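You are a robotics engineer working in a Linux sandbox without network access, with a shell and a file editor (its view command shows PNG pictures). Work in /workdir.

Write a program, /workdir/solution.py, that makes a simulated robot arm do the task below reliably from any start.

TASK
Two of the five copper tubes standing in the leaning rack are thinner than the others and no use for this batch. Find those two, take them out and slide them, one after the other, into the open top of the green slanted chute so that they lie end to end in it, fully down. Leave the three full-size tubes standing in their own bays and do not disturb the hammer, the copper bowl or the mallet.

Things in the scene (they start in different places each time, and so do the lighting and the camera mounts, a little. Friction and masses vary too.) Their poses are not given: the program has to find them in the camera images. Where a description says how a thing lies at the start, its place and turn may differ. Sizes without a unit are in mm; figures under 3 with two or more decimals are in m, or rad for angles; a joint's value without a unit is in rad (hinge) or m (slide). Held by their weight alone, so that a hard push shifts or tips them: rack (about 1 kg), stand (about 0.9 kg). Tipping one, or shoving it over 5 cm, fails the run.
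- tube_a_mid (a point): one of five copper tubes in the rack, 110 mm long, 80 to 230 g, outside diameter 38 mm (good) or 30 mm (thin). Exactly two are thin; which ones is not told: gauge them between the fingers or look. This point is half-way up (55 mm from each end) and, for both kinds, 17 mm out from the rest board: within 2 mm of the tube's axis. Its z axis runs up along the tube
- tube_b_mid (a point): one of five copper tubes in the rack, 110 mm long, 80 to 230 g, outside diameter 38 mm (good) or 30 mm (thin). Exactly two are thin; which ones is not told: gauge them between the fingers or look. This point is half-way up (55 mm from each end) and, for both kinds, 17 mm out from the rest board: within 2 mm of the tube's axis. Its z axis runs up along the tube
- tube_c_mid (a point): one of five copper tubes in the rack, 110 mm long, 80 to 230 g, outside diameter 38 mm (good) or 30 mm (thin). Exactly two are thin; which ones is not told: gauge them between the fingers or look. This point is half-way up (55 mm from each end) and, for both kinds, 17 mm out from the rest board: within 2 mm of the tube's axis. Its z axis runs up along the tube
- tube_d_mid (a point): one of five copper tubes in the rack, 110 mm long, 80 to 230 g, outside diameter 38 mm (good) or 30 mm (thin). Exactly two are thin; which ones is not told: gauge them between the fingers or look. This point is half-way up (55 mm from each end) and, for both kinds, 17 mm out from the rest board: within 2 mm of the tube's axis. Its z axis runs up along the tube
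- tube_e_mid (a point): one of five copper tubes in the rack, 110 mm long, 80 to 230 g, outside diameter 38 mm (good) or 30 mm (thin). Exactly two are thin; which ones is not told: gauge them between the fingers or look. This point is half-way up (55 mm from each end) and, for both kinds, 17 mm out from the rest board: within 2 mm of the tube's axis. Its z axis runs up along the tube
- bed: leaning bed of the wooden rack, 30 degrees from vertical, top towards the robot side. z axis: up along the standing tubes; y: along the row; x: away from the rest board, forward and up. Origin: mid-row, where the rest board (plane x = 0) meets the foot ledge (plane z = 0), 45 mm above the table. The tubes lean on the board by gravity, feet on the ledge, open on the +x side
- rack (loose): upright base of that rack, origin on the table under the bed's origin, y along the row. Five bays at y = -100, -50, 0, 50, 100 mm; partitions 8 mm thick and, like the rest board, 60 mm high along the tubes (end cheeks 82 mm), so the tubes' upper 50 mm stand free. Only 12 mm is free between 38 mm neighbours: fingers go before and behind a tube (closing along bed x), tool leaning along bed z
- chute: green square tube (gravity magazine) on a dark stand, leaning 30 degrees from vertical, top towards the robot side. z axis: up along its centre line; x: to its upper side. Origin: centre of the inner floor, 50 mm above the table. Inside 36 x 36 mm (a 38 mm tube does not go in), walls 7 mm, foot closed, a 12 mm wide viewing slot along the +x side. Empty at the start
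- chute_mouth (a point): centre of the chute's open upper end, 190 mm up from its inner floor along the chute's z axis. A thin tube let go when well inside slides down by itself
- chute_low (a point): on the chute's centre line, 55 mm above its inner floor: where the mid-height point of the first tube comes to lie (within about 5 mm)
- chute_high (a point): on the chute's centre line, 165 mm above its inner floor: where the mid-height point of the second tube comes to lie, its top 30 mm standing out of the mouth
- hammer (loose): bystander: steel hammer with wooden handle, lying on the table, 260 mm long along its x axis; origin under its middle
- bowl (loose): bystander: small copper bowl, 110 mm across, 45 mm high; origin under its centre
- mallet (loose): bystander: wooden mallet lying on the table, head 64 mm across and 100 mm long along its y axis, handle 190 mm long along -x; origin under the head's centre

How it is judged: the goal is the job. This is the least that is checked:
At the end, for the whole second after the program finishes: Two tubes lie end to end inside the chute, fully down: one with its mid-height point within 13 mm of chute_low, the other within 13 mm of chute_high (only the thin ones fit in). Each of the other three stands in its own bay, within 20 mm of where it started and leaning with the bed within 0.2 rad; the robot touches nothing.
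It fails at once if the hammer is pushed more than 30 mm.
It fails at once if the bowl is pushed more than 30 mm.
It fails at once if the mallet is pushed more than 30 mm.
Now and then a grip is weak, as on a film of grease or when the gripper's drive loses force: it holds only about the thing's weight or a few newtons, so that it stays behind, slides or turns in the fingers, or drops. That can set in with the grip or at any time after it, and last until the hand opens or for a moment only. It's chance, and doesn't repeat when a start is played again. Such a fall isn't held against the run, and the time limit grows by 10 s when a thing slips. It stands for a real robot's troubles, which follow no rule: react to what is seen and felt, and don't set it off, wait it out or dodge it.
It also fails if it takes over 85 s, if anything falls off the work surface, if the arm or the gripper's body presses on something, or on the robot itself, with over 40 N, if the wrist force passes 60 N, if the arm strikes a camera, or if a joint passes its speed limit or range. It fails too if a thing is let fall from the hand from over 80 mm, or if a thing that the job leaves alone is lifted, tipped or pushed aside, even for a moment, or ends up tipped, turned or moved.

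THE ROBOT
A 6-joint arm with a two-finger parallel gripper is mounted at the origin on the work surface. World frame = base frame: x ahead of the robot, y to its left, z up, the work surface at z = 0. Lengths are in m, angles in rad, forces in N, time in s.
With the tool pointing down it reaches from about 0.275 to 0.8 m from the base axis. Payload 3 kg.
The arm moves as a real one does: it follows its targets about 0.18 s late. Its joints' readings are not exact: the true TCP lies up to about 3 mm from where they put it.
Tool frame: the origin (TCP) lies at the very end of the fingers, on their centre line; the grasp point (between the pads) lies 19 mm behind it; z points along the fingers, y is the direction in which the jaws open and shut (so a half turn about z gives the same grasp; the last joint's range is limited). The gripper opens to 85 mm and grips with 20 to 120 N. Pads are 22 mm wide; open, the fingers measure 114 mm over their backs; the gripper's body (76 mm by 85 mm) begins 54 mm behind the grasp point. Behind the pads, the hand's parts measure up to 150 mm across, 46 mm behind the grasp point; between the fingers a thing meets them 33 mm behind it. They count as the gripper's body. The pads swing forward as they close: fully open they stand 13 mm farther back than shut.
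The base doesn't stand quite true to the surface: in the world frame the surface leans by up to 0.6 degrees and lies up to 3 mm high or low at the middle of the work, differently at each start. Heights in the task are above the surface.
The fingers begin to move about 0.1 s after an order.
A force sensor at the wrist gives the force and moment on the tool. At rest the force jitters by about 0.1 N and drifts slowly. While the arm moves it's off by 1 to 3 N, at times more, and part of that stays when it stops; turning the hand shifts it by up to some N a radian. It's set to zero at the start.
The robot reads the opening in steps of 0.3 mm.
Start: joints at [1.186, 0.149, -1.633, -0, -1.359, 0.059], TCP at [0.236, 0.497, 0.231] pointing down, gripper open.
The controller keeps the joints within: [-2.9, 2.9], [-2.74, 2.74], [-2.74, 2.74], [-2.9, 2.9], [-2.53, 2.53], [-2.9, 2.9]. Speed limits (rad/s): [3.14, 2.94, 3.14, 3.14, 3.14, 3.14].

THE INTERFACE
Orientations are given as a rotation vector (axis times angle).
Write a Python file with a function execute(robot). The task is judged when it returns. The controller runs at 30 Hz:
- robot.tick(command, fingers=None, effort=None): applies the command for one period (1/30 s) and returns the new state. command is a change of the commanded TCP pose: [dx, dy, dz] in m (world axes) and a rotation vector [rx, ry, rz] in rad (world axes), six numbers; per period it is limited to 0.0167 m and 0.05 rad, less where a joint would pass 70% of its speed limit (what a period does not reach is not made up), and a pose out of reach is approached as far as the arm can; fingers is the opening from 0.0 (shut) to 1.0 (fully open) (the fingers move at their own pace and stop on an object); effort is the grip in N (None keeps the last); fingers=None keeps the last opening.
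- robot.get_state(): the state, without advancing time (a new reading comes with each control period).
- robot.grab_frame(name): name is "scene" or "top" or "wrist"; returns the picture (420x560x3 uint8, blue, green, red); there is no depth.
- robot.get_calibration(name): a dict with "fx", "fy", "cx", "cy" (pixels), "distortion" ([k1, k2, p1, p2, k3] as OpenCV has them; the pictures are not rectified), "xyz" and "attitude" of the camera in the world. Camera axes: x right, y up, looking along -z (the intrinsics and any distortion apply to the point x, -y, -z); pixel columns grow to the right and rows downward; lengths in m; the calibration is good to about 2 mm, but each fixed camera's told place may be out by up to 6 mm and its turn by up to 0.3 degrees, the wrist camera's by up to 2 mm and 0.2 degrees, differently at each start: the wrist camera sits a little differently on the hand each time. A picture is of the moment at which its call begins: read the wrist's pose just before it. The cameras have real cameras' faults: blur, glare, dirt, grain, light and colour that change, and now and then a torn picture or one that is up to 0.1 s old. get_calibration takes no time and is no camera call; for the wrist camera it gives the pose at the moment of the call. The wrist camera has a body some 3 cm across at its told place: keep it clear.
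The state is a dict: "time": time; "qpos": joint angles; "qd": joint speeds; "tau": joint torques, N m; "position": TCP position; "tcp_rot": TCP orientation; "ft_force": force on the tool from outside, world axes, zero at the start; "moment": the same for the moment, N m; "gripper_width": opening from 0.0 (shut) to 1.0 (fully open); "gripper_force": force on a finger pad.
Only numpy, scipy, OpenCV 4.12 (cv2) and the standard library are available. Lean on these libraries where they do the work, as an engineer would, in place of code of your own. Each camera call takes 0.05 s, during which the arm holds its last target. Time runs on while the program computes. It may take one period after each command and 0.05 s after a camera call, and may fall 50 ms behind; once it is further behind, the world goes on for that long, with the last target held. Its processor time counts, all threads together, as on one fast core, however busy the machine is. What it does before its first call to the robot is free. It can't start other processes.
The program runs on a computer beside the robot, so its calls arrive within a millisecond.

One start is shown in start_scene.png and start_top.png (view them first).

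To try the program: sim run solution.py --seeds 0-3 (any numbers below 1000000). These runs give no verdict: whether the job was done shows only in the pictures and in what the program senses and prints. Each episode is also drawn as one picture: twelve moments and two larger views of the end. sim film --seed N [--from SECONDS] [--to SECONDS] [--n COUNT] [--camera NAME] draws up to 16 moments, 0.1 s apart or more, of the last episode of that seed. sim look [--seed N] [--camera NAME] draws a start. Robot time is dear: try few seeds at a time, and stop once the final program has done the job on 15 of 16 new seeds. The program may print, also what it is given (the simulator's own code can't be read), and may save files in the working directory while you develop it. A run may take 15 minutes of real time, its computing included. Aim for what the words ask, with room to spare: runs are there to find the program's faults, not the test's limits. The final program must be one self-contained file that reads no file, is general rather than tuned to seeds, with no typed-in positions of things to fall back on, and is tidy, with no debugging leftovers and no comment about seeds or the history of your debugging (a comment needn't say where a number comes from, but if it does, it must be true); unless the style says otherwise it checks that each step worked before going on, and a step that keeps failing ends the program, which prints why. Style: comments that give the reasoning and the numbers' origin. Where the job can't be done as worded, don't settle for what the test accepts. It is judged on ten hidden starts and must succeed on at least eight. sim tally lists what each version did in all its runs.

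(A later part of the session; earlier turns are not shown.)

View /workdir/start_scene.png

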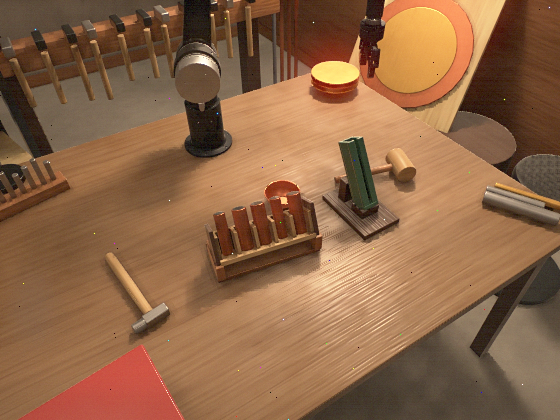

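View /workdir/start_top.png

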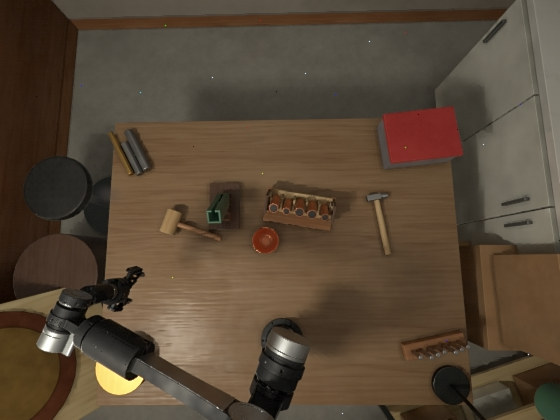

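```bash
cd /workdir && wc -l solution.py && sed -n 1,640p solution.py
```

```bash
cd /workdir && sed -n 640,1000p solution.py
```

```bash
cd /workdir && sed -n 1000,1300p solution.py
```

```text
1225 solution.py
"""Move the two thin copper tubes from the leaning rack into the green chute.

1. The fixed cameras place the chute and the rack to about a centimetre.
2. The wrist camera looks at both from several sides. One least-squares fit of the rims it sees
   gives their poses and the error of its own mount, to about a millimetre. The chute leaves a
   thin tube 3 mm on each side. The size of each tube's end tells thin from full size.
3. Each thin tube is gripped by its top, gauged, lifted and fed into the chute under force watch.
4. A tube that slips is gripped anew in its bay or, if it fell, sought and picked off the table.

Units are m, rad, N and s. Sizes are those of the task description unless a comment says otherwise.
"""
import itertools

import cv2
import numpy as np
from scipy.ndimage import gaussian_filter1d
from scipy.optimize import least_squares
from scipy.spatial import cKDTree
from scipy.spatial.transform import Rotation

EX, EY, EZ = np.eye(3)
DT = 1 / 30

LEAN = np.radians(30)
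TUBE_LENGTH = 0.110
R_THIN, R_FULL = 0.015, 0.019
BED_HEIGHT = 0.045
BAYS = np.array([-0.10, -0.05, 0.0, 0.05, 0.10])
ROW_OFFSET = 0.017          # tube axes from the rest board, mean of both kinds
CHUTE_FLOOR_HEIGHT = 0.050
CHUTE_LENGTH = 0.190
CHUTE_INNER, CHUTE_OUTER = 0.018, 0.025     # half widths

# Measured in wrist pictures: a tube's end shows two circles, this far inside its nominal radius.
BORE_INSET, EDGE_INSET = 0.0031, 0.0004

MAX_OPENING = 0.085
PAD_HALF_WIDTH = 0.011
EFFORT = 60                 # half the gripper's range; a thin tube weighs 1 to 2 N
APPROACH_OPENING = 0.048    # 9 mm of play on each side of a thin tube
NARROW_OPENING = 0.040      # for a tube on the table, which may lie close to something
GRIP_DEPTH = 0.027          # the second tube's top ends 30 mm above the mouth, the fingertips 3 mm
# Turn of the tool about a tube for gripping: the jaws close along the bed's x, and the wrist
# camera is on the robot's right.
SIDEWAYS = -np.pi / 2

# The arm's kinematic chain, fitted to its own joint and TCP readings.
LINKS = np.array([[0, 0, 0], [0, 0.0417, 0.283], [0, 0, 0.3768], [0, -0.0236, 0.5043], [0, 0, 0], [0, -0.0504, 0]])
JOINT_AXES = np.array([EZ, EY, -EY, EZ, -EY, EZ])
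TOOL_LENGTH = 0.3186
JOINT_RANGE = np.array([2.9, 2.74, 2.74, 2.9, 2.53, 2.9])

# Balls (x, y, z, radius) in the tool frame that cover the hand at NARROW_OPENING: the pads and
# knuckles on both sides; the body and the wrist behind it; the camera.
HAND = np.array([[sx * x, sy * y, z, r] for sx in (-1, 1) for sy in (-1, 1) for x, y, z, r in
                 ((0.006, 0.023, -0.007, 0.005), (0.006, 0.024, -0.018, 0.006), (0.005, 0.026, -0.032, 0.009),
                  (0.004, 0.030, -0.047, 0.014), (0, 0.042, -0.068, 0.024), (0, 0.042, -0.09, 0.024))]
                + [[0, 0, z, 0.055] for z in (-0.115, -0.16, -0.21, -0.26, -0.32)]
                + [[0.073, -0.025, -0.142, 0.03]])

# Rim match scores (see match_rim): a rim in view gives 0.8 or more, clutter up to about 0.55.
RIM_SEEN = 0.65
# A flat tube end that mirrors a lamp is whited out; this change of viewing angle gets out of the glare.
GLARE_ANGLE = 0.45


class Abort(Exception):
    """The job cannot go on; the message says why."""


class Retry(Exception):
    """This try at a tube has failed and the hand is empty; the message says why."""


# ---------------------------------------------------------------------------------------- geometry

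def unit(v):
    return v / np.linalg.norm(v, axis=-1, keepdims=True)


def rot(rotvec):
    return cv2.Rodrigues(np.asarray(rotvec, float))[0]


def lattice(*axes):
    """All combinations of the given values, one per row."""
    return np.stack(np.meshgrid(*axes, indexing="ij"), -1).reshape(-1, len(axes))


def circle(angles):
    return np.stack([np.cos(angles), np.sin(angles), 0 * angles], -1)


class Pose:
    def __init__(self, p, R):
        self.p, self.R = np.array(p, float), R

    def to_world(self, points):
        return np.asarray(points) @ self.R.T + self.p

    def to_local(self, points):
        return (np.asarray(points) - self.p) @ self.R

    def shifted(self, local):
        return Pose(self.to_world(local), self.R)

    def tipped(self, local_rotvec):
        return Pose(self.p, self.R @ rot(local_rotvec))

    def at_height(self, z):
        return Pose([*self.p[:2], z], self.R)


def turn_between(a, b):
    return Rotation.from_matrix(b.R @ a.R.T).as_rotvec()


def leaning(p, yaw):
    """A frame like the bed's or the chute's: z leans back from the vertical."""
    return Pose(p, rot(yaw * EZ) @ rot(-LEAN * EY))


def tool_facing(frame, at, turn):
    """The tool pose that points down the frame's z, has the frame's origin at the tool
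    coordinates `at`, and has its x (the camera's side) turned by `turn` from the frame's x."""
    x, z = frame.R @ circle(turn), -frame.R[:, 2]
    R = np.c_[x, np.cross(z, x), z]
    return Pose(frame.p - R @ at, R)


def refine(score, start, steps, rounds=6):
    """Pattern search for the maximum of a score that takes many candidates at once."""
    moves = lattice(*[(0, -1, 1)] * len(start)) * steps
    for _ in range(rounds):
        scores = score(start + moves)
        start = start + moves[scores.argmax()]
        moves = moves * (0.5 if scores.argmax() == 0 else 0.8)
    return scores.max(), start


# ---------------------------------------------------------------------------------------- pictures

def blur(image, sigma):
    return cv2.GaussianBlur(image, (0, 0), sigma)


def sample(image, pixels):
    """The image at an array (rows, columns, 2) of pixel positions."""
    return cv2.remap(image, np.float32(pixels), None, cv2.INTER_LINEAR, borderMode=cv2.BORDER_REPLICATE)


def edge_field(image, sigma, floor):
    """Direction of the colour gradient as (cos, sin) of twice its angle from the first array axis.

    This ignores which side of an edge is brighter and, above `floor` (a squared gradient), by how
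    much. So it reads the same in glare and in shadow."""
    ga, gb = np.gradient(blur(image, sigma), axis=(0, 1))
    aa, bb, ab = (ga * ga).sum(2), (gb * gb).sum(2), (ga * gb).sum(2)
    return np.dstack([aa - bb, 2 * ab]) / (aa + bb + floor)[..., None]


def doubled(normals):
    """What edge_field shows on edges with these unit normals."""
    a, b = normals[..., 0], normals[..., 1]
    return np.stack([a * a - b * b, 2 * a * b], -1)


class View:
    """A picture with its calibration. `mount` is a correction (shift, turn) in camera axes."""

    def __init__(self, image, calibration):
        self.image = image.astype(np.float32)
        self.tones = np.sqrt(self.image + 4)    # brings out edges in the shadows
        self.focal = np.array([calibration["fx"], calibration["fy"]])
        self.centre = np.array([calibration["cx"], calibration["cy"]])
        self.distortion = calibration["distortion"]
        self.camera = Pose(calibration["xyz"], rot(calibration["attitude"]) * [1, -1, -1])

    def greenness(self):
        """Positive on the chute; wood, copper and brass all have more red than green."""
        return self.image[..., 1] - self.image[..., 2]

    def warmth(self):
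        """High on copper, middling on wood, zero on grey, whatever the brightness."""
        blue, green, red = cv2.split(self.image)
        return np.log(red + 10) - np.log((green + blue) / 2 + 10)

    def project(self, points, mount=None):
        camera = self.camera
        if mount is not None:
            camera = Pose(camera.to_world(mount[:3]), camera.R @ rot(mount[3:]))
        q = camera.to_local(points)
        x, y = q[..., 0] / q[..., 2], q[..., 1] / q[..., 2]
        k1, k2, p1, p2, k3 = self.distortion
        r2 = x * x + y * y
        radial = 1 + r2 * (k1 + r2 * (k2 + r2 * k3))
        u = x * radial + 2 * p1 * x * y + p2 * (r2 + 2 * x * x)
        v = y * radial + 2 * p2 * x * y + p1 * (r2 + 2 * y * y)
        return np.stack([u, v], -1) * self.focal + self.centre

    def project_edges(self, points, tangents, mount):
        """Pixel positions and unit normals of edge points."""
        pixels = self.project(points, mount)
        along = unit(self.project(points + 1e-4 * tangents, mount) - pixels)
        return pixels, along[..., ::-1] * [1, -1]


# ------------------------------------------------------------- rough places, from the fixed cameras

MAP_STEP = 0.003    # a little finer than a pixel of the top camera


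def work_area(height):
    """A level grid of points over what the arm can reach in front of it."""
    xs, ys = np.arange(0.15, 0.85, MAP_STEP), np.arange(-0.66, 0.66, MAP_STEP)
    return lattice(xs, ys, [height]).reshape(len(xs), len(ys), 3)


class Chart:
    """A map over the work area that can be read at an offset, for sliding-template sums."""
    PAD = 90    # cells; more than the longest template

    def __init__(self, values):
        self.shape = values.shape
        self.padded = np.pad(np.float32(values), self.PAD, mode="edge")

    def at(self, offset):
        i, j = self.PAD + np.round(offset[:2] / MAP_STEP).astype(int)
        return self.padded[i:i + self.shape[0], j:j + self.shape[1]]


def best_places(score_at, yaws, grid, count, apart):
    """The `count` highest (score, point, yaw) of score_at(yaw), a map over the grid."""
    best, best_yaw = np.full(grid.shape[:2], -np.inf, np.float32), np.zeros(grid.shape[:2])
    for yaw in yaws:
        score = score_at(yaw)
        best_yaw[score > best] = yaw
        np.maximum(best, score, out=best)
    places = []
    for _ in range(count):
        cell = np.unravel_index(best.argmax(), best.shape)
        places.append((best[cell], grid[cell], best_yaw[cell]))
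        best[np.linalg.norm(grid - grid[cell], axis=2) < apart] = -np.inf
    return places


def spot_chute(top, scene):
    """Rough frame of the chute's mouth: the leaning box that best covers the green in both views."""
    grid = work_area(CHUTE_FLOOR_HEIGHT + 0.55 * CHUTE_LENGTH * np.cos(LEAN))
    # Glare fades the green, so it is weighed against its surroundings.
    green = np.minimum(*[sample(blur(v.greenness(), 3) - 0.5 * blur(v.greenness(), 12), v.project(grid))
                         for v in (top, scene)])
    middle = grid.reshape(-1, 3)[green.argmax()]
    votes = []
    for view in (top, scene):
        u, v = corner = np.maximum(view.project(middle).astype(int) - 60, 0)
        patch = blur(view.greenness(), 1)[v:v + 120, u:u + 120]
        table, chute = np.percentile(patch, [50, 99.5])
        votes.append((view, corner, np.clip((patch - table) / (chute - table) - 0.5, -0.25, 0.25)))
    box = lattice([-CHUTE_OUTER, CHUTE_OUTER], [-CHUTE_OUTER, CHUTE_OUTER], [0, -CHUTE_LENGTH])

    def cover(mouth):
        total = 0
        for view, corner, vote in votes:
            outline = cv2.convexHull(np.int32(16 * (view.project(mouth.to_world(box)) - corner)))
            inside = cv2.fillConvexPoly(np.zeros(vote.shape, np.uint8), outline, 1, shift=4)
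            total += cv2.mean(vote, inside)[0] * cv2.countNonZero(inside)
        return total

    def best_with(yaw):
        mouth = leaning(middle, yaw).shifted(0.45 * CHUTE_LENGTH * EZ)
        for size in (0.016, 0.012, 0.008, 0.004, 0.002):
            mouth = max((Pose(mouth.p + size * move, mouth.R) for move in lattice([-1, 0, 1], [-1, 0, 1], [0])),
                        key=cover)
        return mouth

    return max(map(best_with, np.radians(np.arange(-60, 61, 6))), key=cover)


def spot_rack(top):
    """Likely frames of the row of tube tops, best first: five grey ends, each above a copper body."""
    def height(x, z):
        return BED_HEIGHT + x * np.sin(LEAN) + z * np.cos(LEAN)

    grid = work_area(height(ROW_OFFSET, TUBE_LENGTH))
    ends = blur(sample(top.warmth(), top.project(grid)), 1.7)
    disc = cv2.getStructuringElement(cv2.MORPH_ELLIPSE, (15, 15))   # a little wider than a tube
    ends = Chart(cv2.morphologyEx(ends, cv2.MORPH_BLACKHAT, disc))
    # The body is read on a tube's upper side 35 mm below its end, which is 32 mm ahead of the end.
    level = work_area(height(2 * ROW_OFFSET, TUBE_LENGTH - 0.035))
    bodies = Chart(blur(sample(top.warmth(), top.project(level)), 1.7))

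    def score_at(yaw):
        row = np.array([ends.at(y * circle(yaw + np.pi / 2)) + bodies.at(rot(yaw * EZ) @ [0.032, y, 0])
                        for y in np.linspace(BAYS[0], BAYS[-1], 9)])
        tubes, gaps = row[::2], row[1::2]
        return (tubes.min(0) + tubes.mean(0)) / 2 - gaps.mean(0)

    return [leaning(p, yaw).shifted(-ROW_OFFSET * EX)
            for _, p, yaw in best_places(score_at, np.radians(np.arange(-60, 61, 3)), grid, 6, 0.02)]


def spot_fallen_tube(before, after):
    """Likely (middle, yaw) of a tube on the table, best first: a bar that has turned copper."""
    grid = work_area(R_THIN)
    news = 0
    for old, new in zip(before, after):
        was, now = (sample(blur(v.warmth(), 0.8), v.project(grid)) for v in (old, new))
        news = news + np.clip(np.minimum(now - was - np.median(now - was), now - np.median(now)), 0, 0.4)
    # Taking off the surroundings leaves out broad changes, such as the arm's shadow.
    news = Chart(blur(np.float32(news), 2) - blur(np.float32(news), 10))

    def score_at(yaw):
        return sum(news.at(s * circle(yaw)) for s in np.linspace(-0.048, 0.048, 9))

    return [(p, yaw) for _, p, yaw in best_places(score_at, np.radians(np.arange(0, 180, 10)), grid, 3, 0.07)]


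def solid(frame, xs, ys, zs):
    """Points 8 mm apart or closer that fill a box."""
    return frame.to_world(lattice(*[np.linspace(a, b, int((b - a) / 0.008) + 2) for a, b in (xs, ys, zs)]))


def spot_bystanders(top):
    """Points that fill the bowl, the hammer and the mallet, found by their outlines from above."""
    grid = work_area(0.03)      # about the height of all three outlines
    field = edge_field(sample(top.tones, top.project(grid)), 1, 0.05)

    def find(points, normals, yaws):
        cosine, sine = Chart(field[..., 0]), Chart(field[..., 1])

        def score_at(yaw):
            R, total = rot(yaw * EZ), np.zeros(cosine.shape, np.float32)
            for point, (c, s) in zip(points @ R.T, doubled(normals @ R.T).tolist()):
                total += c * cosine.at(point) + s * sine.at(point)
            return total

        (_, p, yaw), = best_places(score_at, yaws, grid, 1, 0)
        return Pose(p * [1, 1, 0], rot(yaw * EZ))

    around = circle(np.linspace(0, 2 * np.pi, 40, endpoint=False))
    bowl = find(0.055 * around, around, [0])
    clouds = [bowl.to_world(r * around + z * EZ) for r, z in ((0.055, 0.045), (0.045, 0.02), (0.025, 0.02))]
    # Handle and head as boxes (from x, to x, half width, height). The handles' widths and the
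    # hammer's head are measured in the top camera's pictures.
    hammer = (-0.13, 0.10, 0.012, 0.03), (0.10, 0.13, 0.045, 0.03)
    mallet = (-0.22, -0.032, 0.011, 0.043), (-0.032, 0.032, 0.05, 0.064)
    for boxes in (hammer, mallet):
        sides = []
        for x0, x1, half, _ in boxes:
            sides += [(p, EY) for p in lattice(np.arange(x0 + 0.008, x1, 0.018), [-half, half], [0])]
            sides += [(p, EX) for p in lattice([x0, x1], np.arange(0.008 - half, half, 0.018), [0])]
        frame = find(*map(np.array, zip(*sides)), np.radians(np.arange(0, 360, 6)))
        for x0, x1, half, height in boxes:
            clouds.append(solid(frame, (x0, x1), (-half, half), (0, height)))
            # Wipe it from the map, or the hammer's handle might pass for the mallet's.
            x, y, _ = np.moveaxis(frame.to_local(grid), -1, 0)
            field[(x > x0 - 0.015) & (x < x1 + 0.015) & (np.abs(y) < half + 0.015)] = 0
    return np.concatenate(clouds)


# ----------------------------------------------------------------- exact places, from the wrist camera

RING_POINTS = 64


def ring_pattern(radius):
    """Edge points of a tube's end, and normals that point away from the copper."""
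    out = circle(np.linspace(0, 2 * np.pi, RING_POINTS // 2, endpoint=False))
    return np.r_[out * (radius - BORE_INSET), out * (radius - EDGE_INSET)], np.r_[-out, out]


def mouth_pattern():
    """The same for the chute's mouth, without its corners and its slot."""
    edges = [(half * out + s * along, sign * out)
             for half, sign in ((CHUTE_INNER, -1), (CHUTE_OUTER, 1))
             for out, along in ((EX, EY), (EY, EX), (-EX, EY), (-EY, EX))
             for s in np.linspace(0.003 - half, half - 0.003, 12) if out[0] < 1 or abs(s) > 0.008]
    return tuple(map(np.array, zip(*edges)))


def match_rim(view, frame, pattern, reach, mount):
    """Slide a rim over the frame's xy plane. Returns the best score (1 at most) and the frame there.

    All edges must run the right way, and at the inner ones the rim must be brighter than the hole."""
    points, normals = pattern
    step = 0.0005       # about a pixel at the distances used
    cut, half = round(reach / step), round(np.abs(points).max() / step) + 1
    span = np.arange(-cut - half, cut + half + 1) * step
    grid = frame.to_world(lattice(span, span, [0])).reshape(len(span), len(span), 3)
    patch = sample(view.tones, view.project(grid, mount))
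    brighter = np.dstack(np.gradient(blur(patch, 1).max(2)))
    brighter /= np.sqrt(np.sum(brighter ** 2, 2, keepdims=True) + 0.01)
    inner = np.sum(points * normals, 1, keepdims=True) < 0
    template = np.zeros((2 * half + 1, 2 * half + 1, 4), np.float32)
    i, j = (np.round(points[:, :2] / step).astype(int) + half).T
    template[i, j] = np.c_[doubled(normals), -normals[:, :2] * inner] / (len(points) + inner.sum())
    scores = cv2.matchTemplate(np.dstack([edge_field(patch, 1, 0.03), brighter]), template, cv2.TM_CCORR)
    _, score, _, (j, i) = cv2.minMaxLoc(scores)
    return score, frame.shifted([(i - cut) * step, (j - cut) * step, 0])


def match_tube_end(view, frame, reach, mount):
    """(radius, frame) of the tube end near the frame's origin, or None if none shows clearly."""
    (thin, at_thin), (full, at_full) = (match_rim(view, frame, ring_pattern(r), reach, mount) for r in (R_THIN, R_FULL))
    if max(thin, full) < RIM_SEEN or abs(thin - full) < 0.15:
        return None
    return (R_THIN, at_thin) if thin > full else (R_FULL, at_full)


def find_edges(view, points, tangents, mount):
    """The strongest colour edge within 2 pixels of each point: (found, pixels, normals)."""
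    pixels, normals = view.project_edges(points, tangents, mount)
    offsets = np.arange(-5, 5.1, 0.5)   # 3 pixels (6 samples) more at each end, for the filter
    lines = pixels[:, None] + offsets[:, None] * normals[:, None]
    profile = sum(sample(view.tones, lines + k * normals[:, None, ::-1] * [1, -1]) for k in (-1, 0, 1)) / 3
    slope = np.linalg.norm(gaussian_filter1d(profile, 1.4, axis=1, order=1), axis=2)
    peak = 6 + slope[:, 6:-6].argmax(1)
    before, at, after = (slope[np.arange(len(peak)), peak + k] for k in (-1, 0, 1))
    shift = offsets[peak] + 0.25 * (before - after) / np.minimum(before - 2 * at + after, -1e-6)   # parabola's top
    found = (at >= np.maximum(before, after)) & (at > max(0.075, 0.25 * np.median(at)))
    return found, pixels + shift[:, None] * normals, normals


class Model:
    """A thing with rims. Its first six values shift and turn it, in world axes, from `start`."""
    # How far each value may be expected to stray: height and tilt only as far as the table does.
    sigmas = np.array([0.02, 0.02, 0.003, 0.006, 0.006, 0.2])

    def __init__(self, start, normals):
        self.start, self.normals = start, normals
        self.values = np.zeros(len(self.sigmas))

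    def frame(self, values=None):
        values = self.values if values is None else values
        return Pose(self.start.p + values[:3], rot(values[3:6]) @ self.start.R)

    def tangents(self):
        return np.cross(EZ, self.normals) @ self.frame().R.T

    def footing(self, length, height):
        """The level frame on the table under the point `length` down z, which is `height` high."""
        frame = self.frame()
        return Pose(frame.to_world(-length * EZ) - height * EZ, frame.R @ rot(LEAN * EY))


class Chute(Model):
    """Its frame is at the middle of the mouth."""

    def __init__(self, start):
        self.rim, normals = mouth_pattern()
        super().__init__(start, normals)

    def points(self, values):
        return self.frame(values).to_world(self.rim)

    def solids(self):
        """The chute, and the stand's plate and post as measured in wrist pictures."""
        foot, across = self.footing(CHUTE_LENGTH, CHUTE_FLOOR_HEIGHT), (-CHUTE_OUTER, CHUTE_OUTER)
        return [solid(self.frame(), across, across, (-CHUTE_LENGTH - 0.03, 0)),
                solid(foot, (-0.125, 0.082), (-0.066, 0.066), (0, 0.012)),
                solid(foot, (-0.08, 0.0), across, (0, 0.11))]


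class Rack(Model):
    """Its frame is the bed's, moved up to the tubes' tops. Ten more values place the tubes: each
    lies against the rest board (x) but has some play in its bay (y)."""
    sigmas = np.r_[Model.sigmas, [0.0004] * 5, [0.004] * 5]

    def __init__(self, rough, radii, tops):
        self.radii = radii
        self.rims, normals = map(np.array, zip(*map(ring_pattern, radii)))
        x, y, _ = rough.to_local(tops).T
        slope, offset = np.polyfit(y, x - radii, 1)
        origin = rough.to_world([offset, np.mean((y - BAYS)[radii == R_FULL]), 0])
        super().__init__(Pose(origin, rot(-np.arctan(slope) / np.cos(LEAN) * EZ) @ rough.R), normals.reshape(-1, 3))
        self.values[11:] = self.start.to_local(tops)[:, 1] - BAYS

    def tops(self, values):
        return np.c_[self.radii + values[6:11], BAYS + values[11:], np.zeros(5)]

    def top(self, bay):
        return self.frame().shifted(self.tops(self.values)[bay])

    def points(self, values):
        return self.frame(values).to_world(self.tops(values)[:, None] + self.rims).reshape(-1, 3)

    def rim_indices(self, bays):
        return lattice(RING_POINTS * np.array(bays), np.arange(RING_POINTS)).sum(1)

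    def solids(self):
        """The bed with its tubes, and the base, as measured in wrist pictures."""
        return [solid(self.frame(), (-0.012, 0.05), (-0.14, 0.14), (-TUBE_LENGTH - 0.03, 0)),
                solid(self.footing(TUBE_LENGTH, BED_HEIGHT), (-0.077, 0.06), (-0.147, 0.147), (0, 0.015))]


class Survey:
    """Joint fit of the models and the wrist camera's mount to all rim edges seen so far.

    Views with the hand turned by quarter turns tell the mount's error from a thing's place."""
    mount_sigmas = np.array([0.0012] * 3 + [0.002] * 3)     # of the stated 2 mm and 0.2 degrees at most

    def __init__(self):
        self.mount = np.zeros(6)
        self.sightings = {}

    def add(self, model, view, chosen=None, offset=0):
        """Take in a view of the chosen rim points, matched there at `offset` from the model."""
        chosen = np.arange(len(model.normals)) if chosen is None else chosen
        for shift in (offset, 0):
            points = model.points(model.values)[chosen] + shift
            found, pixels, normals = find_edges(view, points, model.tangents()[chosen], self.mount)
            self.sightings[model, view] = chosen[found], pixels[found], normals[found]
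            self.solve()

    def solve(self):
        models = list(dict.fromkeys(model for model, _ in self.sightings))
        sigmas = np.concatenate([self.mount_sigmas] + [m.sigmas for m in models])
        cuts = np.cumsum([6] + [len(m.sigmas) for m in models])[:-1]

        def residuals(x):
            mount, *values = np.split(x * sigmas, cuts)
            points = {m: m.points(v) for m, v in zip(models, values)}
            miss = np.concatenate([np.sum((view.project(points[m][chosen], mount) - pixels) * normals, 1)
                                   for (m, view), (chosen, pixels, normals) in self.sightings.items()])
            # Misses of over a pixel count less than squared. Neighbouring points err together, so
            # each gets less than full weight against the priors, x.
            return np.r_[0.6 * miss / (1 + miss ** 2) ** 0.25, x]

        x = np.concatenate([self.mount] + [m.values for m in models]) / sigmas
        self.mount, *values = np.split(least_squares(residuals, x, ftol=1e-3, max_nfev=12).x * sigmas, cuts)
        for model, v in zip(models, values):
            model.values = v


# -------------------------------------------------------------- a whole tube, in the hand or lying

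# Parts of tube_outline: what shows from any side, and the two circles of the first end.
SILHOUETTE, END_FACE = slice(0, 44), slice(36, None)


def tube_outline(ends, axes, eye):
    """Edge points and tangents of thin tubes that run from `ends` along `axes`, seen from `eye`."""
    ends, axes = ends[:, None], axes[:, None]
    side = unit(np.cross(axes, eye - ends))
    front = np.cross(side, axes)
    radius = R_THIN - EDGE_INSET
    stations = np.linspace(0.2, 0.95, 12)[:, None] * TUBE_LENGTH
    points = [ends + stations * axes + k * radius * side for k in (-1, 1)]
    tangents = [axes + 0 * stations] * 2
    ring, arc = (np.arange(16) + 0.5) * np.pi / 8, np.linspace(0.1, 0.9, 12) * np.pi
    # Seen past the tube's side, the far end's rounded edge looks a further millimetre smaller.
    for angles, r, along in ((arc, radius - 0.001, TUBE_LENGTH), (ring, radius, 0), (ring, R_THIN - BORE_INSET, 0)):
        c, s = np.cos(angles)[:, None], np.sin(angles)[:, None]
        points.append(ends + along * axes + r * (c * side + s * front))
        tangents.append(c * front - s * side)
    return np.concatenate(points, 1), np.concatenate(tangents, 1)


def outline_scorer(view, mount, sigma, part=slice(None), floor=0.05):
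    """A function of many (ends, axes) that says how well each tube fits the view; 1 at most."""
    field = edge_field(view.tones, sigma, floor / sigma)

    def score(ends, axes):
        points, tangents = tube_outline(ends, axes, view.camera.p)
        pixels, normals = view.project_edges(points[:, part], tangents[:, part], mount)
        return np.sum(sample(field, pixels) * doubled(normals[..., ::-1]), 2).mean(1)

    return score


def silhouette_scorer(view, mount, sigma):
    """Like outline_scorer, for a tube seen from the side. There its highlight and its shadow make
    edges as straight as its own, but only its own have redder colour inside than outside."""
    plain = outline_scorer(view, mount, sigma, SILHOUETTE, 0.25)     # a high floor, against the table's grain
    _, green, red = cv2.split(view.image)
    table_red, table_green = np.percentile(red, 70), np.percentile(green, 70)    # the table fills most of the view
    redness = red / table_red - green / table_green     # about 0 on the table, lit or shaded
    rise = np.dstack(np.gradient(blur(redness, sigma))[::-1])
    rise /= np.linalg.norm(rise, axis=2, keepdims=True) + 0.04 / sigma

    def score(ends, axes):
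        points, tangents = tube_outline(ends, axes, view.camera.p)
        pixels, normals = view.project_edges(points[:, SILHOUETTE], tangents[:, SILHOUETTE], mount)
        inward = normals * np.sign(np.sum(normals * (pixels.mean(1, keepdims=True) - pixels), 2, keepdims=True))
        return 0.7 * np.sum(sample(rise, pixels) * inward, 2).mean(1) + 0.3 * plain(ends, axes)

    return score


def held_tubes(grips):
    """(ends, axes) in the tool frame. The flat pads keep a tube in the tool's xz plane, so a grip
    is (offset of its axis from the TCP, depth of its held end behind the TCP, angle from z to x)."""
    offset, depth, angle = np.atleast_2d(grips).T[:, :, None]
    axes = np.sin(angle) * EX + np.cos(angle) * EZ
    return offset * np.cross(EY, axes) - depth * axes, axes


def over_grips(score, tool):
    """Turns a score of (ends, axes) in the world into one of grips, for the given tool pose."""
    def score_grips(grips):
        ends, axes = held_tubes(grips)
        return score(tool.to_world(ends), axes @ tool.R.T)

    return score_grips


def is_slanted(grip):
    """True for a grip from the table, in which the camera sees the tube's side rather than its end."""
    return grip[2] > 0.4


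def lying_tubes(lies):
    """(ends, axes) in the world for lies (x, y, z of the middle, yaw, pitch)."""
    lies = np.atleast_2d(lies)
    axes = np.cos(lies[:, 4:]) * circle(lies[:, 3]) + np.sin(lies[:, 4:]) * EZ
    return lies[:, :3] - TUBE_LENGTH / 2 * axes, axes


def flat_lies(middle, yaw, table):
    """Lies flat on the table, around a rough place from the fixed cameras."""
    near = np.arange(-0.024, 0.025, 0.003)
    return lattice(middle[0] + near, middle[1] + near, [table + R_THIN], yaw + np.radians(np.arange(-20, 21, 4)), [0])


def other_lies(lie, table):
    """What one view from above may have mistaken for this lie: the tube may be beside it (with
    its shadow there), have one end up on something, or be on the stand's 12 mm plate."""
    rests = [(TUBE_LENGTH / 2 * abs(np.sin(pitch)), pitch) for pitch in np.arange(-3, 4) * 0.1] + [(0.012, 0)]
    shifts = lattice([-0.003, 0, 0.003], np.arange(-0.024, 0.025, 0.003), [0]) @ rot(lie[3] * EZ).T
    return np.array([[*(lie[:2] + shift[:2]), table + R_THIN + up, lie[3], pitch]
                     for shift in shifts for up, pitch in rests])


def fit_lying_tube(views, lies, table, mount):
    """(score, lie) of the best fit among and around the given lies."""
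    def oddness(lies):
        # Height and pitch show only faintly, so any lie but flat on the table must fit clearly better.
        pitch = np.abs(lies[:, 4])
        above = lies[:, 2] - TUBE_LENGTH / 2 * np.sin(pitch) - R_THIN - table
```

```text
        above = lies[:, 2] - TUBE_LENGTH / 2 * np.sin(pitch) - R_THIN - table
        return 0.05 * (pitch > 1e-6) + 10 * np.abs(above).clip(0, 0.01) + 100 * (-0.003 - above).clip(0)

    def scorer(sigma):
        parts = [silhouette_scorer(view, mount, sigma) for view in views]
        return lambda lies: np.mean([part(*lying_tubes(lies)) for part in parts], 0) - oddness(lies)

    fine = scorer(1.2)
    starts = lies[np.argsort(-scorer(2.2)(lies))[:4]]
    return max((refine(fine, lie, [0.0012, 0.0012, 0.0012, 0.02, 0.02]) for lie in starts), key=lambda fit: fit[0])


# --------------------------------------------------------------------------------------------- arm

def forward(q):
    """Tool pose and Jacobian at the joint angles q."""
    p, R, origins, axes = np.zeros(3), np.eye(3), [], []
    for link, axis, angle in zip(LINKS, JOINT_AXES, q):
        p = p + R @ link
        origins.append(p)
        axes.append(R @ axis)
        R = R @ rot(angle * axis)
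    p = p + TOOL_LENGTH * R[:, 2]
    return Pose(p, R * [-1, -1, 1]), np.c_[np.cross(axes, p - np.array(origins)), axes].T


def joint_track(q, corners, pieces=6):
    """Joint angles at `pieces` even steps along each straight leg; None if the arm cannot follow."""
    track = []
    for start, end in zip(corners, corners[1:]):
        turn = turn_between(start, end)
        for u in np.linspace(0, 1, pieces + 1):
            goal = Pose(start.p + u * (end.p - start.p), rot(u * turn) @ start.R)
            for _ in range(7):
                here, jacobian = forward(q)
                error = np.r_[goal.p - here.p, turn_between(here, goal)]
                if np.abs(error).max() < 0.002:
                    break
                q = q + np.clip(np.linalg.solve(jacobian, error), -0.5, 0.5)
            else:
                return None
            if np.any(np.abs(q) > JOINT_RANGE - 0.05):
                return None
            track.append(q)
    return np.reshape(track, (-1, pieces + 1, 6))


class Arm:
    """Keeps count of the commanded pose, since the controller takes only changes of it."""

    def __init__(self, robot):
        self.robot = robot
        self.state = robot.get_state()
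        self.target = self.pose()
        self.carrying = False

    def pose(self):
        return Pose(self.state["position"], rot(self.state["tcp_rot"]))

    def opening(self):
        return self.state["gripper_width"] * MAX_OPENING

    def step(self, target, **hand):
        self.state = self.robot.tick(np.r_[target.p - self.target.p, turn_between(self.target, target)], **hand)
        self.target = target
        if self.carrying and self.opening() < 0.02:     # the fingers have closed past a thin tube
            self.carrying = False
            raise Retry("the tube has slipped out of the fingers")

    def wait(self, seconds, **hand):
        """Hold still. Returns the wrist force at the end."""
        forces = []
        for _ in range(round(seconds / DT)):
            self.step(self.target, **hand)
            forces.append(self.state["ft_force"])
        return np.mean(forces[-4:], 0)

    def open_to(self, width, seconds=DT):
        self.carrying = False
        self.wait(seconds, fingers=width / MAX_OPENING)

    def grip_thin_tube(self):
        """Close on a tube and gauge it. A grip that the pads report as weak is taken again."""
        for last_try in (False, False, True):
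            for width in np.linspace(NARROW_OPENING, 0.026, 8):     # meet the tube at 60 mm/s, so as not to knock it
                self.open_to(width)
            self.wait(0.6, fingers=0.0, effort=EFFORT)
            if abs(self.opening() - 2 * R_THIN) > 0.004:    # half-way to a full-size tube
                raise Retry(f"the fingers closed to {self.opening() * 1000:.0f} mm, which is no thin tube")
            if self.state["gripper_force"] > 0.6 * EFFORT or last_try:
                break
            print(f"weak grip of {self.state['gripper_force']:.0f} N: gripping again")
            self.open_to(NARROW_OPENING, 0.4)
        self.carrying = True

    def move(self, *goals, speed=0.3):
        """Go through the goals in straight legs, with the corners between them rounded."""
        corners = [self.target, *goals]
        track = joint_track(self.state["qpos"], corners)
        if track is None:
            raise Abort("a move is out of the arm's reach")
        legs = []
        for start, goal, angles in zip(corners, goals, track):
            shift, turn = goal.p - start.p, turn_between(start, goal)
            joint_travel = np.abs(np.diff(angles, axis=0)).max() * (len(angles) - 1)
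            # A leg peaks at 1.5 times its mean speed: that stays under the controller's 1.5 rad/s
            # for the tool and about 2.1 rad/s for a joint. Its acceleration peaks at 6 d / t^2:
            # 1.8 m/s^2 adds less than a fifth to the load on the grip.
            seconds = max(np.linalg.norm(shift) / speed, np.linalg.norm(turn) / 0.95, joint_travel / 1.25,
                          np.sqrt(6 * np.linalg.norm(shift) / 1.8), 0.2)
            legs.append((shift, turn, seconds))
        begins = np.cumsum([0] + [a[2] - 0.35 * min(a[2], b[2]) for a, b in zip(legs, legs[1:])])
        for t in np.arange(DT, begins[-1] + legs[-1][2] + DT, DT):
            p, R = corners[0].p, corners[0].R
            for (shift, turn, seconds), begin in zip(legs, begins):
                u = np.clip((t - begin) / seconds, 0, 1)
                u = u * u * (3 - 2 * u)
                p, R = p + u * shift, rot(u * turn) @ R
            self.step(Pose(p, R))

    def settle(self, seconds=0.5):
        """Let the arm catch up, and make good any motion that the controller has cut short."""
        goal = self.target
        for _ in range(3):
            for pause in (seconds, 0.3):
                self.wait(pause)
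                here = self.pose()
                if np.linalg.norm(here.p - goal.p) < 0.004 and np.linalg.norm(turn_between(here, goal)) < 0.015:
                    return
            self.target = here
            self.move(goal, speed=0.1)
        raise Abort("the arm does not reach its target")

    def feel_along(self, direction, distance, speed, limit):
        """Advance in a straight line. Returns False, at rest, if `limit` newtons resist."""
        start, free = self.target, self.wait(4 * DT)
        pushes, done, stride, trim, last_stop = [0.0], 0.0, 0.0, np.zeros(3), -np.inf
        while done < distance:
            stride = min(stride + 0.25 * DT * DT, speed * DT)
            done = min(done + stride, distance)
            # The arm trails its target by a millimetre or two: steer that out across the line.
            aside = start.p - self.pose().p
            trim = np.clip(trim + 0.08 * (aside - (aside @ direction) * direction), -0.002, 0.002)
            self.step(Pose(start.p + done * direction + trim, start.R))
            pushes.append((free - self.state["ft_force"]) @ direction)
            if min(pushes[-2:]) > limit or pushes[-1] > 3 * limit:
                # Motion alone can fake a few newtons. A real obstacle is still felt at rest, or
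                # is met again at the same place.
                done = min(done, (self.pose().p - start.p) @ direction)
                self.step(Pose(start.p + done * direction + trim, start.R))
                if (free - self.wait(0.3)) @ direction > 0.6 * limit or done < last_stop + 0.002:
                    return False
                pushes, stride, last_stop = [0.0], 0.0, done
        return (free - self.wait(0.25)) @ direction < limit

    def look(self, name="wrist"):
        """The median of three pictures, which drops a torn or stale one and calms the grain."""
        a = self.robot.grab_frame(name)
        calibration, self.state = self.robot.get_calibration(name), self.robot.get_state()
        b, c = self.robot.grab_frame(name), self.robot.grab_frame(name)
        return View(np.clip(c, np.minimum(a, b), np.maximum(a, b)), calibration)

    def look_from(self, *goals):
        self.move(*goals)
        self.settle()
        return self.look()


# --------------------------------------------------------------------------------------------- job

SAFE_HEIGHT = 0.28      # for the TCP: 50 mm above the chute, the tallest thing on the table
HOVER_GAP = 0.035       # tube to mouth on arrival: enough even if it has slid to the fingertips
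ENTRY_GAP = 0.006
WELL_INSIDE = 0.055     # half the tube: its weight then bears on the chute's lower wall


class Job:
    def __init__(self, robot):
        self.arm = Arm(robot)
        self.home, self.home_base_angle = self.arm.target, self.arm.state["qpos"][0]
        self.survey = Survey()
        self.at_start = self.arm.look("top"), self.arm.look("scene")
        self.chute = self.feed_turn = self.rack = self.top_camera_error = self.obstacles = None
        self.bays_to_empty, self.bays_tried = [], set()

    def say(self, text):
        print(f"{self.arm.state['time']:5.1f} s  {text}")

    def run(self):
        self.survey_chute()
        self.survey_rack()
        for _ in range(7):      # two tubes, and five tries to spare
            try:
                if not self.load_from_rack():
                    self.load_from_table()
            except Retry as reason:
                self.say(reason)
                below_the_mouth = self.arm.target.p[2] < self.chute.frame().p[2] - 0.02
                self.arm.open_to(max(NARROW_OPENING, self.arm.opening() + 0.01), 0.4)
                self.arm.move(self.arm.target.shifted(-0.07 * EZ))
                if below_the_mouth:     # then nothing has fallen into the chute or onto it
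                    continue
            if self.inspect_chute():
                self.say("done: the second tube stands on the first")
                return
        raise Abort("the chute is not full after seven tries")

    # ---- finding things

    def survey_chute(self):
        arm, survey = self.arm, self.survey
        rough = spot_chute(*self.at_start)
        arm.move(arm.target.at_height(SAFE_HEIGHT + 0.02))
        self.feed_turn = self.choose_feed_turn(rough)
        seen = 0
        # The hand turns through half a turn and ends as it will feed the tubes in. The middle view
        # looks straight down the chute and the others obliquely, which gives the depth.
        for turned, at in ((np.pi, [0.01, 0, 0.06]), (np.pi / 2, [0.06, -0.02, 0.06]), (0, [0.01, 0, 0.05])):
            guess = self.chute.frame() if self.chute else rough
            view = arm.look_from(tool_facing(guess, at, self.feed_turn + turned))
            yaws, reach = ([0], 0.01) if self.chute else (np.radians(np.arange(-16, 17, 4)), 0.035)
            score, mouth = max((match_rim(view, Pose(guess.p, rot(yaw * EZ) @ guess.R), mouth_pattern(), reach,
                                          survey.mount) for yaw in yaws), key=lambda match: match[0])
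            if score > RIM_SEEN:
                self.chute = self.chute or Chute(mouth)
                survey.add(self.chute, view, offset=mouth.p - self.chute.frame().p)
                seen += 1
        if seen < 2:
            raise Abort("the wrist camera does not find the chute's mouth")

    def choose_feed_turn(self, mouth):
        """The hand's turn about the chute's axis: as at the rack, where the tube's weight bears on
        a pad and cannot swing it, unless that brings the last joint within 0.4 rad of its limit."""
        ahead = tool_facing(mouth, 0.06 * EZ, 0)
        for turn in np.arange(SIDEWAYS, 0, 0.2):
            track = joint_track(self.arm.state["qpos"], [self.arm.target, ahead, tool_facing(mouth, 0.06 * EZ, turn)])
            if track is not None and abs(track[-1, -1, 5]) < JOINT_RANGE[5] - 0.4:
                return turn
        raise Abort("the chute is out of the arm's reach")

    def survey_rack(self):
        def look_at(rough, tip):
            # From this far, and with the row across the picture, all five tubes are in view.
            row = rough.shifted(ROW_OFFSET * EX).tipped(tip)
            return self.arm.look_from(tool_facing(row, [0.03, -0.025, 0.13], -0.3))

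        def ends_in(view, rough, bays):
            matches = {bay: match_tube_end(view, rough.shifted([ROW_OFFSET, BAYS[bay], 0]), 0.02, self.survey.mount)
                       for bay in bays}
            return {bay: match for bay, match in matches.items() if match}

        # The top camera may take the partitions for tubes, so the wrist camera picks among its guesses.
        guesses = spot_rack(self.at_start[0])
        for _ in range(3):
            view, tried = look_at(guesses[0], [0, 0, 0]), []
            for guess in guesses:
                tried.append((guess, ends_in(view, guess, range(5))))
                if len(tried[-1][1]) == 5:
                    break
            rough, ends = max(tried, key=lambda attempt: len(attempt[1]))
            guesses.remove(rough)
            sightings = [(view, list(ends))]
            for tip in ([0, GLARE_ANGLE, 0], [GLARE_ANGLE, 0.1, 0], [-GLARE_ANGLE, 0.1, 0]):
                if 0 < len(ends) < 5:
                    view = look_at(rough, tip)
                    more = ends_in(view, rough, set(range(5)) - set(ends))
                    ends.update(more)
                    sightings += [(view, list(more))] if more else []
            if sorted(radius for radius, _ in ends.values()) == [R_THIN] * 2 + [R_FULL] * 3:
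                radii, frames = zip(*(ends[bay] for bay in range(5)))
                self.rack = Rack(rough, np.array(radii), [frame.p for frame in frames])
                for view, bays in sightings:
                    self.survey.add(self.rack, view, self.rack.rim_indices(bays))
                self.top_camera_error = (self.rack.frame().p - rough.p) * [1, 1, 0]
                self.bays_to_empty = np.flatnonzero(self.rack.radii == R_THIN).tolist()
                self.say(f"thin tubes in bays {self.bays_to_empty}, counted from 0 on the robot's right")
                return
        raise Abort("the wrist camera does not find a row of two thin and three full-size tubes")

    def inspect_chute(self):
        """True if a tube stands 30 mm out of the mouth, as it can only on top of another.
        Otherwise make sure that the mouth is free and where it is thought to be."""
        # A tube from the table may be upside down, and its other end shows only the outer circle.
        ring = ring_pattern(R_THIN)
        either_end = ring, [half[RING_POINTS // 2:] for half in ring]
        found = False
        for at, tip in (([0.06, -0.02, 0.085], 0), ([0.01, 0, 0.085], 0), ([0.04, -0.02, 0.09], GLARE_ANGLE)):
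            goal = tool_facing(self.chute.frame().tipped(tip * EY), at, self.feed_turn)
            view = self.arm.look_from(*self.way_to(goal))
            top = self.chute.frame().shifted([R_THIN - CHUTE_INNER, 0, 2 * TUBE_LENGTH - CHUTE_LENGTH])
            if max(match_rim(view, top, end, 0.005, self.survey.mount)[0] for end in either_end) > RIM_SEEN:
                if self.bays_to_empty:
                    raise Abort("the first tube has stuck in the chute's mouth")
                return True
            found = self.follow_chute(view) or found
            if found and self.bays_to_empty:    # with the rack done, glare may hide a second tube: look again
                break
        if not found:
            raise Abort("the chute is no longer where it was")
        return False

    def follow_chute(self, view):
        """Bring the chute's model up to date, as a push or a falling tube can slide its stand.
        Returns whether the mouth shows in the view."""
        old, mount = self.chute.frame(), self.survey.mount
        score, mouth = match_rim(view, old, mouth_pattern(), 0.006, mount)
        if score > RIM_SEEN and np.linalg.norm(mouth.p - old.p) < 0.0018:   # views differ by up to 1.5 mm
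            return True
        if score < 0.85:
            ahead = unit(old.R[:, 0] * [1, 1, 0])
            score, mouth = max((match_rim(view, Pose(old.p + shift * ahead, rot(yaw * EZ) @ old.R), mouth_pattern(), 0.02, mount)
                                for shift in (-0.02, 0, 0.02, 0.04) for yaw in np.radians([-8, -4, 0, 4, 8])),
                               key=lambda match: match[0])
        if score < 0.75:
            return False
        # It has slid on the table: along the line of sight, it is where it has its old height.
        sight = mouth.p - view.camera.p
        self.chute = Chute(Pose(mouth.p + sight * (old.p[2] - mouth.p[2]) / sight[2], mouth.R))
        self.chute.sigmas = Chute.sigmas * [1, 1, 0.05, 0.05, 0.05, 0.2]
        self.survey.add(self.chute, view)
        self.say(f"the chute's mouth has shifted by {np.linalg.norm(self.chute.frame().p - old.p) * 1000:.0f} mm")
        return True

    def measure_grip(self, expected):
        """How the tube sits in the fingers, by the wrist camera."""
        view, tool = self.arm.look(), self.arm.pose()
        scorer = silhouette_scorer if is_slanted(expected) else outline_scorer
        coarse, fine = (over_grips(scorer(view, self.survey.mount, sigma), tool) for sigma in (2.5, 1.2))
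        near_score, near = refine(fine, expected, [0.0007, 0.0007, 0.005])
        if near_score < 0.75:       # in good light an unmoved tube scores about 0.8
            grips = expected + lattice(np.arange(-0.008, 0.009, 0.002), np.arange(-0.026, 0.023, 0.002),
                                       np.radians(np.arange(-16, 17, 2)))
            score, grip = max((refine(fine, start, [0.001, 0.001, 0.015])
                               for start in grips[np.argsort(-coarse(grips))[:5]]), key=lambda fit: fit[0])
            if score > max(near_score + 0.13, 0.45):    # edges behind the tube gain up to about 0.1
                self.say(f"the tube has moved in the fingers: {grip[1] * 1000:.0f} mm deep, "
                         f"turned by {np.degrees(grip[2] - expected[2]):.0f} degrees")
                return grip
        # The picture and the expectation are each good to about a millimetre.
        return (expected + near) / 2 if near_score > 0.65 else expected

    # ---- getting about

    def neutral(self, above):
        """The tool pointing down over a place, with the last joint in the middle of its range."""
        level = Pose([*above[:2], SAFE_HEIGHT + 0.06], np.eye(3))
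        return tool_facing(level, np.zeros(3), np.arctan2(above[1], above[0]))

    def way_to(self, goal):
        """Waypoints to a goal that keep the empty hand above everything between the two places."""
        start = self.arm.target
        way = [goal]
        if np.linalg.norm(goal.p - start.p) > 0.13:     # shorter moves are above the rack or the chute
            way = [pose.at_height(SAFE_HEIGHT) for pose in (start, goal) if pose.p[2] < SAFE_HEIGHT - 0.03] + way
        if joint_track(self.arm.state["qpos"], [start, *way]) is None:      # unwind the wrist first
            way = [self.neutral(start.p), goal.at_height(max(goal.p[2], SAFE_HEIGHT)), goal]
        return way

    # ---- from the rack

    def load_from_rack(self):
```

```text
    def load_from_rack(self):
        """Move the next thin tube from its bay to the chute. False if the rack holds none."""
        while self.bays_to_empty:
            top = self.find_in_bay(self.bays_to_empty[0])
            if top:
                grip = self.take_from_bay(top)
                # Straight up past the neighbours' tops, so that a slipping tube would land in its
                # bay again; then to the mouth from the side.
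                clear = self.arm.target.at_height(self.arm.target.p[2] + 0.15)
                hover, chute = self.over_mouth(grip, HOVER_GAP, self.feed_turn), self.chute.frame()
                beside = Pose(hover.p + chute.R @ [0, 0.07 * np.sign(chute.to_local(clear.p)[1]), 0.01], hover.R)
                self.arm.move(clear, beside, hover)
                self.bays_to_empty.pop(0)
                self.feed_in(grip, self.feed_turn)
                return True
            self.say(f"bay {self.bays_to_empty.pop(0)} is empty")
        return False

    def find_in_bay(self, bay):
        """The frame of the thin tube's top from close by, or None if the bay is empty."""
        rack, top = self.rack, self.rack.top(bay)
        untouched = bay not in self.bays_tried
        self.bays_tried.add(bay)
        self.arm.open_to(0.06)
        for at, tip in (([0, 0, 0.04], 0), ([0.03, -0.02, 0.07], GLARE_ANGLE)):
            view = self.arm.look_from(*self.way_to(tool_facing(top.tipped(tip * EY), at, SIDEWAYS)))
            score, seen = match_rim(view, top, ring_pattern(R_THIN), 0.015, self.survey.mount)
            if score > RIM_SEEN:
                if np.linalg.norm(seen.p - top.p) > 0.004:  # it has fallen back into its bay askew
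                    return seen
                self.survey.add(rack, view, rack.rim_indices([bay]), seen.p - top.p)
                return rack.top(bay)
        return top if untouched else None   # hidden by glare, it is still where the survey saw it

    def take_from_bay(self, top):
        """Grip the tube and lift it a little, while its bay would still catch it. Returns the grip."""
        arm = self.arm
        grasp = tool_facing(top, -GRIP_DEPTH * EZ, SIDEWAYS)
        down, expected = grasp.R[:, 2], np.array([0, GRIP_DEPTH - 0.001, 0])    # the pads end 1 mm short of the TCP
        arm.open_to(APPROACH_OPENING)
        arm.move(grasp.shifted(-0.04 * EZ))
        arm.wait(0.1)
        if not arm.feel_along(down, 0.04, 0.045, 5):
            raise Retry("the fingers have met something above the bay")
        arm.grip_thin_tube()
        arm.move(grasp.shifted([0, -0.004, -0.02]), speed=0.05)     # 4 mm off the rest board, not to rub it
        grip = self.measure_grip(expected)
        if grip[1] < expected[1] - 0.006:
            arm.move(grasp.shifted([0, 0, grip[1] - expected[1] - 0.002]), speed=0.05)
            raise Retry("the tube slides in the fingers: set back in its bay")
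        return grip

    # ---- into the chute

    def over_mouth(self, grip, gap, turn):
        """The tool pose that holds the tube on the chute's axis, `gap` before the mouth."""
        (end,), (axis,) = held_tubes(grip)
        tip = tool_facing(self.chute.frame(), np.zeros(3), turn).shifted(-gap * EZ)
        R = tip.R @ rot(-grip[2] * EY)
        return Pose(tip.p - R @ (end + TUBE_LENGTH * axis), R)

    def feed_in(self, grip, turn):
        """From the hover pose, put the tube into the chute and let go."""
        arm = self.arm
        # If it catches on the rim, try around: in steps of the clearance, and first along the
        # pads, which do not centre the tube in that direction.
        for x, y in ((0, 0), (1, 0), (-1, 0), (0, 1), (0, -1), (2, 0), (-2, 0)):
            grip, chute = self.measure_grip(grip), self.chute.frame()
            down, entry = -chute.R[:, 2], self.over_mouth(grip, ENTRY_GAP, turn)
            entry = Pose(entry.p + (CHUTE_INNER - R_THIN) * chute.R @ rot(turn * EZ) @ [x, y, 0], entry.R)
            arm.move(entry, speed=0.08)
            arm.settle(0.2)
            # Stop 4 mm before the fingers would meet the rim, and 2 mm before a tube already inside.
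            free = TUBE_LENGTH - grip[1] - PAD_HALF_WIDTH * abs(np.sin(grip[2]))
            depth = min(free - 0.004, CHUTE_LENGTH - TUBE_LENGTH - 0.002)
            # Slowly past the rim: a push of some 5 N along the chute was seen to slide the stand.
            if arm.feel_along(down, ENTRY_GAP + 0.006, 0.015, 2.5):
                arm.feel_along(down, depth - 0.006, 0.06, 3.5)
            slide = self.measure_slide(grip)
            inside = (arm.pose().p - entry.p) @ down - ENTRY_GAP - slide
            if inside > WELL_INSIDE:
                arm.open_to(APPROACH_OPENING, 0.5)
                self.say(f"let go of the tube {inside * 1000:.0f} mm inside the chute")
                arm.move(Pose(arm.target.p - 0.06 * down, arm.target.R))
                return
            self.say(f"the tube has caught {inside * 1000:.0f} mm past the mouth")
            grip = grip + [0, slide, 0]
            hover = self.over_mouth(grip, HOVER_GAP, turn)
            arm.move(hover, speed=0.15)
            # A tube in line with the fingers hides the mouth from the camera unless it steps aside.
            self.follow_chute(arm.look_from(hover if is_slanted(grip) else hover.shifted(-0.045 * EX)))
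        raise Abort("the tube does not go into the chute")

    def measure_slide(self, grip):
        """How far the tube's held end has come up between the fingers; 0 unless that is plain to see.
        In a weak grip the rim can push the tube back with hardly any force at the wrist."""
        score = over_grips(outline_scorer(self.arm.look(), self.survey.mount, 1.5, END_FACE), self.arm.pose())
        slides = np.arange(-0.024, 0.04, 0.001)
        scores = score(grip + lattice([-0.001, 0, 0.001], slides, [0])).reshape(3, -1).max(0)
        unmoved = scores[np.abs(slides) < 0.006].max()
        return slides[scores.argmax()] if scores.max() > max(unmoved + 0.2, 0.5) else 0.0

    # ---- from the table

    def load_from_table(self):
        arm = self.arm
        table = np.mean([self.rack.footing(TUBE_LENGTH, BED_HEIGHT).p[2],
                         self.chute.footing(CHUTE_LENGTH, CHUTE_FLOOR_HEIGHT).p[2]])
        overhead, lie = self.find_fallen_tube(table)
        arm.open_to(NARROW_OPENING)
        for _ in range(2):
            choice, turn, carry = self.plan_pick_up(lie)
            high, before = self.descent(self.table_grasp(lie, *choice)[0])
            views, planned = [overhead, arm.look_from(high, before)], lie
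            _, lie = fit_lying_tube(views, other_lies(lie, table), table, self.survey.mount)
            if np.linalg.norm(lie[:2] - planned[:2]) < 0.008:
                break
            arm.move(high)      # it is not quite where it seemed from above: plan again
        else:
            raise Retry("the views of the fallen tube disagree")
        grasp, grip = self.table_grasp(lie, *choice)
        arm.move(grasp.shifted(-0.04 * EZ), speed=0.1)
        arm.wait(0.2)
        if not arm.feel_along(grasp.R[:, 2], 0.04, 0.025, 3):
            if np.linalg.norm(arm.pose().p - grasp.p) > 0.006:
                raise Retry("the fingers have met something beside the tube")
            arm.move(arm.target.shifted(-0.003 * EZ))       # the table: leave room for the pads' swing
            arm.wait(0.2)
        short = (grasp.p - arm.pose().p) @ grasp.R @ rot(grip[2] * EY)
        grip = grip + [short[0], -short[2], 0]
        arm.grip_thin_tube()
        arm.move(arm.target.at_height(arm.target.p[2] + 0.02), speed=0.05)
        # A tube that sits as planned scores about 0.4 or more, one wedged askew 0.15 or less.
        score = over_grips(silhouette_scorer(arm.look(), self.survey.mount, 1.2), arm.pose())
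        if refine(score, grip, [0.001, 0.001, 0.015])[0] < 0.27:
            arm.move(grasp.shifted(-0.005 * EZ), speed=0.05)
            raise Retry("the tube sits badly in the fingers: set back on the table")
        # In this posture the joints' errors place the hand a little differently, so aim anew.
        self.follow_chute(arm.look_from(*self.descent(grasp)[::-1], *carry))
        self.feed_in(grip, turn)

    def find_fallen_tube(self, table):
        """(overhead view, lie) of a thin tube on the table."""
        arm = self.arm
        # Swing back to where the arm began, so that the fixed cameras see what they saw then.
        swing = rot((self.home_base_angle - arm.state["qpos"][0]) * EZ)
        arm.open_to(MAX_OPENING)
        arm.move(*self.way_to(Pose(self.home.p, swing @ arm.target.R).at_height(SAFE_HEIGHT + 0.04)))
        arm.wait(0.2)
        for middle, yaw in spot_fallen_tube(self.at_start, (arm.look("top"), arm.look("scene"))):
            if np.hypot(*middle[:2]) < 0.25:    # too near the base for the arm
                continue
            # The camera, not the TCP, goes over the place.
            view = arm.look_from(self.neutral(middle).at_height(SAFE_HEIGHT).shifted([-0.02, 0.025, 0]))
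            score, lie = fit_lying_tube([view], flat_lies(middle, yaw, table), table, self.survey.mount)
            if score > 0.37:    # tubes score about 0.45 or more, other things up to 0.3
                self.say(f"found the fallen tube at x {lie[0]:.2f}, y {lie[1]:.2f}")
                return view, lie
        raise Abort("a thin tube is missing: it is not seen in its bay, in the chute or in reach on the table")

    @staticmethod
    def table_grasp(lie, end, depth, tilt):
        """(tool pose, grip) for a lying tube: `depth` from one end (+1 or -1), the hand tilted out
        over that end so that the tube points ahead of the fingers and can be fed in from above."""
        (_,), (axis,) = lying_tubes(lie)
        axis = end * axis
        up = unit(EZ - axis[2] * axis)
        # The pads' lower corners stay 3 mm above the table.
        grip = np.array([R_THIN - PAD_HALF_WIDTH * np.sin(tilt) - 0.003, depth, np.pi / 2 - tilt])
        R = np.c_[up, np.cross(axis, up), axis] @ rot(-grip[2] * EY)
        return Pose(lie[:3] - TUBE_LENGTH / 2 * axis - R @ held_tubes(grip)[0][0], R), grip

    @staticmethod
    def descent(grasp):
        """Waypoints from the safe height to 60 mm before a grasp on the table."""
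        before = grasp.shifted(-0.06 * EZ)
        return [before.at_height(SAFE_HEIGHT), before]

    def plan_pick_up(self, lie):
        """(choice of grasp, turn at the chute, waypoints to the chute) with room for the hand, in reach."""
        if self.obstacles is None:
            # The top camera is out by about as much here as it was at the rack.
            bystanders = spot_bystanders(self.at_start[0]) + self.top_camera_error
            shoulder = solid(Pose(np.zeros(3), np.eye(3)), (0, 0.1), (-0.1, 0.1), (0, 0.38))    # the robot's own
            self.obstacles = cKDTree(np.concatenate(
                [bystanders, *self.rack.solids(), *self.chute.solids(), shoulder]))

        def room(poses):
            centres = np.array([pose.to_world(HAND[:, :3]) for pose in poses])
            return np.min(self.obstacles.query(centres, distance_upper_bound=0.08)[0] - HAND[:, 3])

        def merit(choice):
            grasp, _ = self.table_grasp(lie, *choice)
            high, before = self.descent(grasp)
            way = [grasp.shifted(-d * EZ) for d in (0, 0.015, 0.03, 0.045)]
            way += [before.at_height(z) for z in np.linspace(before.p[2], high.p[2], 8)]
            # 12 mm of room is plenty; beyond that, more tilt here means less at the chute.
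            return min(room(way), 0.012), choice[2], -choice[1]

        # At the first depth the pads' whole width is on the tube; the second still lets it well inside.
        choices = itertools.product((1, -1), (0.022, 0.036), np.radians([45, 30, 15, 0]))
        ranked = sorted(((merit(choice), choice) for choice in choices), reverse=True)
        for (clearance, *_), choice in ranked:
            if clearance < 0:
                break
            grasp, grip = self.table_grasp(lie, *choice)
            high, before = self.descent(grasp)
            there = joint_track(self.arm.state["qpos"], [self.arm.target, high, before, grasp])
            if there is None:
                continue
            # At turn 0 the tube's slant in the hand cancels most of the chute's lean.
            for turn, unwind in itertools.product(np.radians([0, 30, -30, 60, -60]), (False, True)):
                hover, inside = (self.over_mouth(grip, gap, turn) for gap in (HOVER_GAP, -0.08))
                # The tube swings down as the hand turns, so the hand rises first.
                carry = [self.neutral(high.p) if unwind else high.at_height(SAFE_HEIGHT + 0.05),
                         hover.at_height(hover.p[2] + 0.05), hover]
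                if room([hover]) > 0.01 and joint_track(there[0, -1], [high, *carry, inside]) is not None:
                    return choice, turn, carry
        raise Abort("the fallen tube lies where the hand cannot take it without touching something else")


def execute(robot):
    try:
        Job(robot).run()
    except Abort as reason:
        print("stopped:", reason)
```

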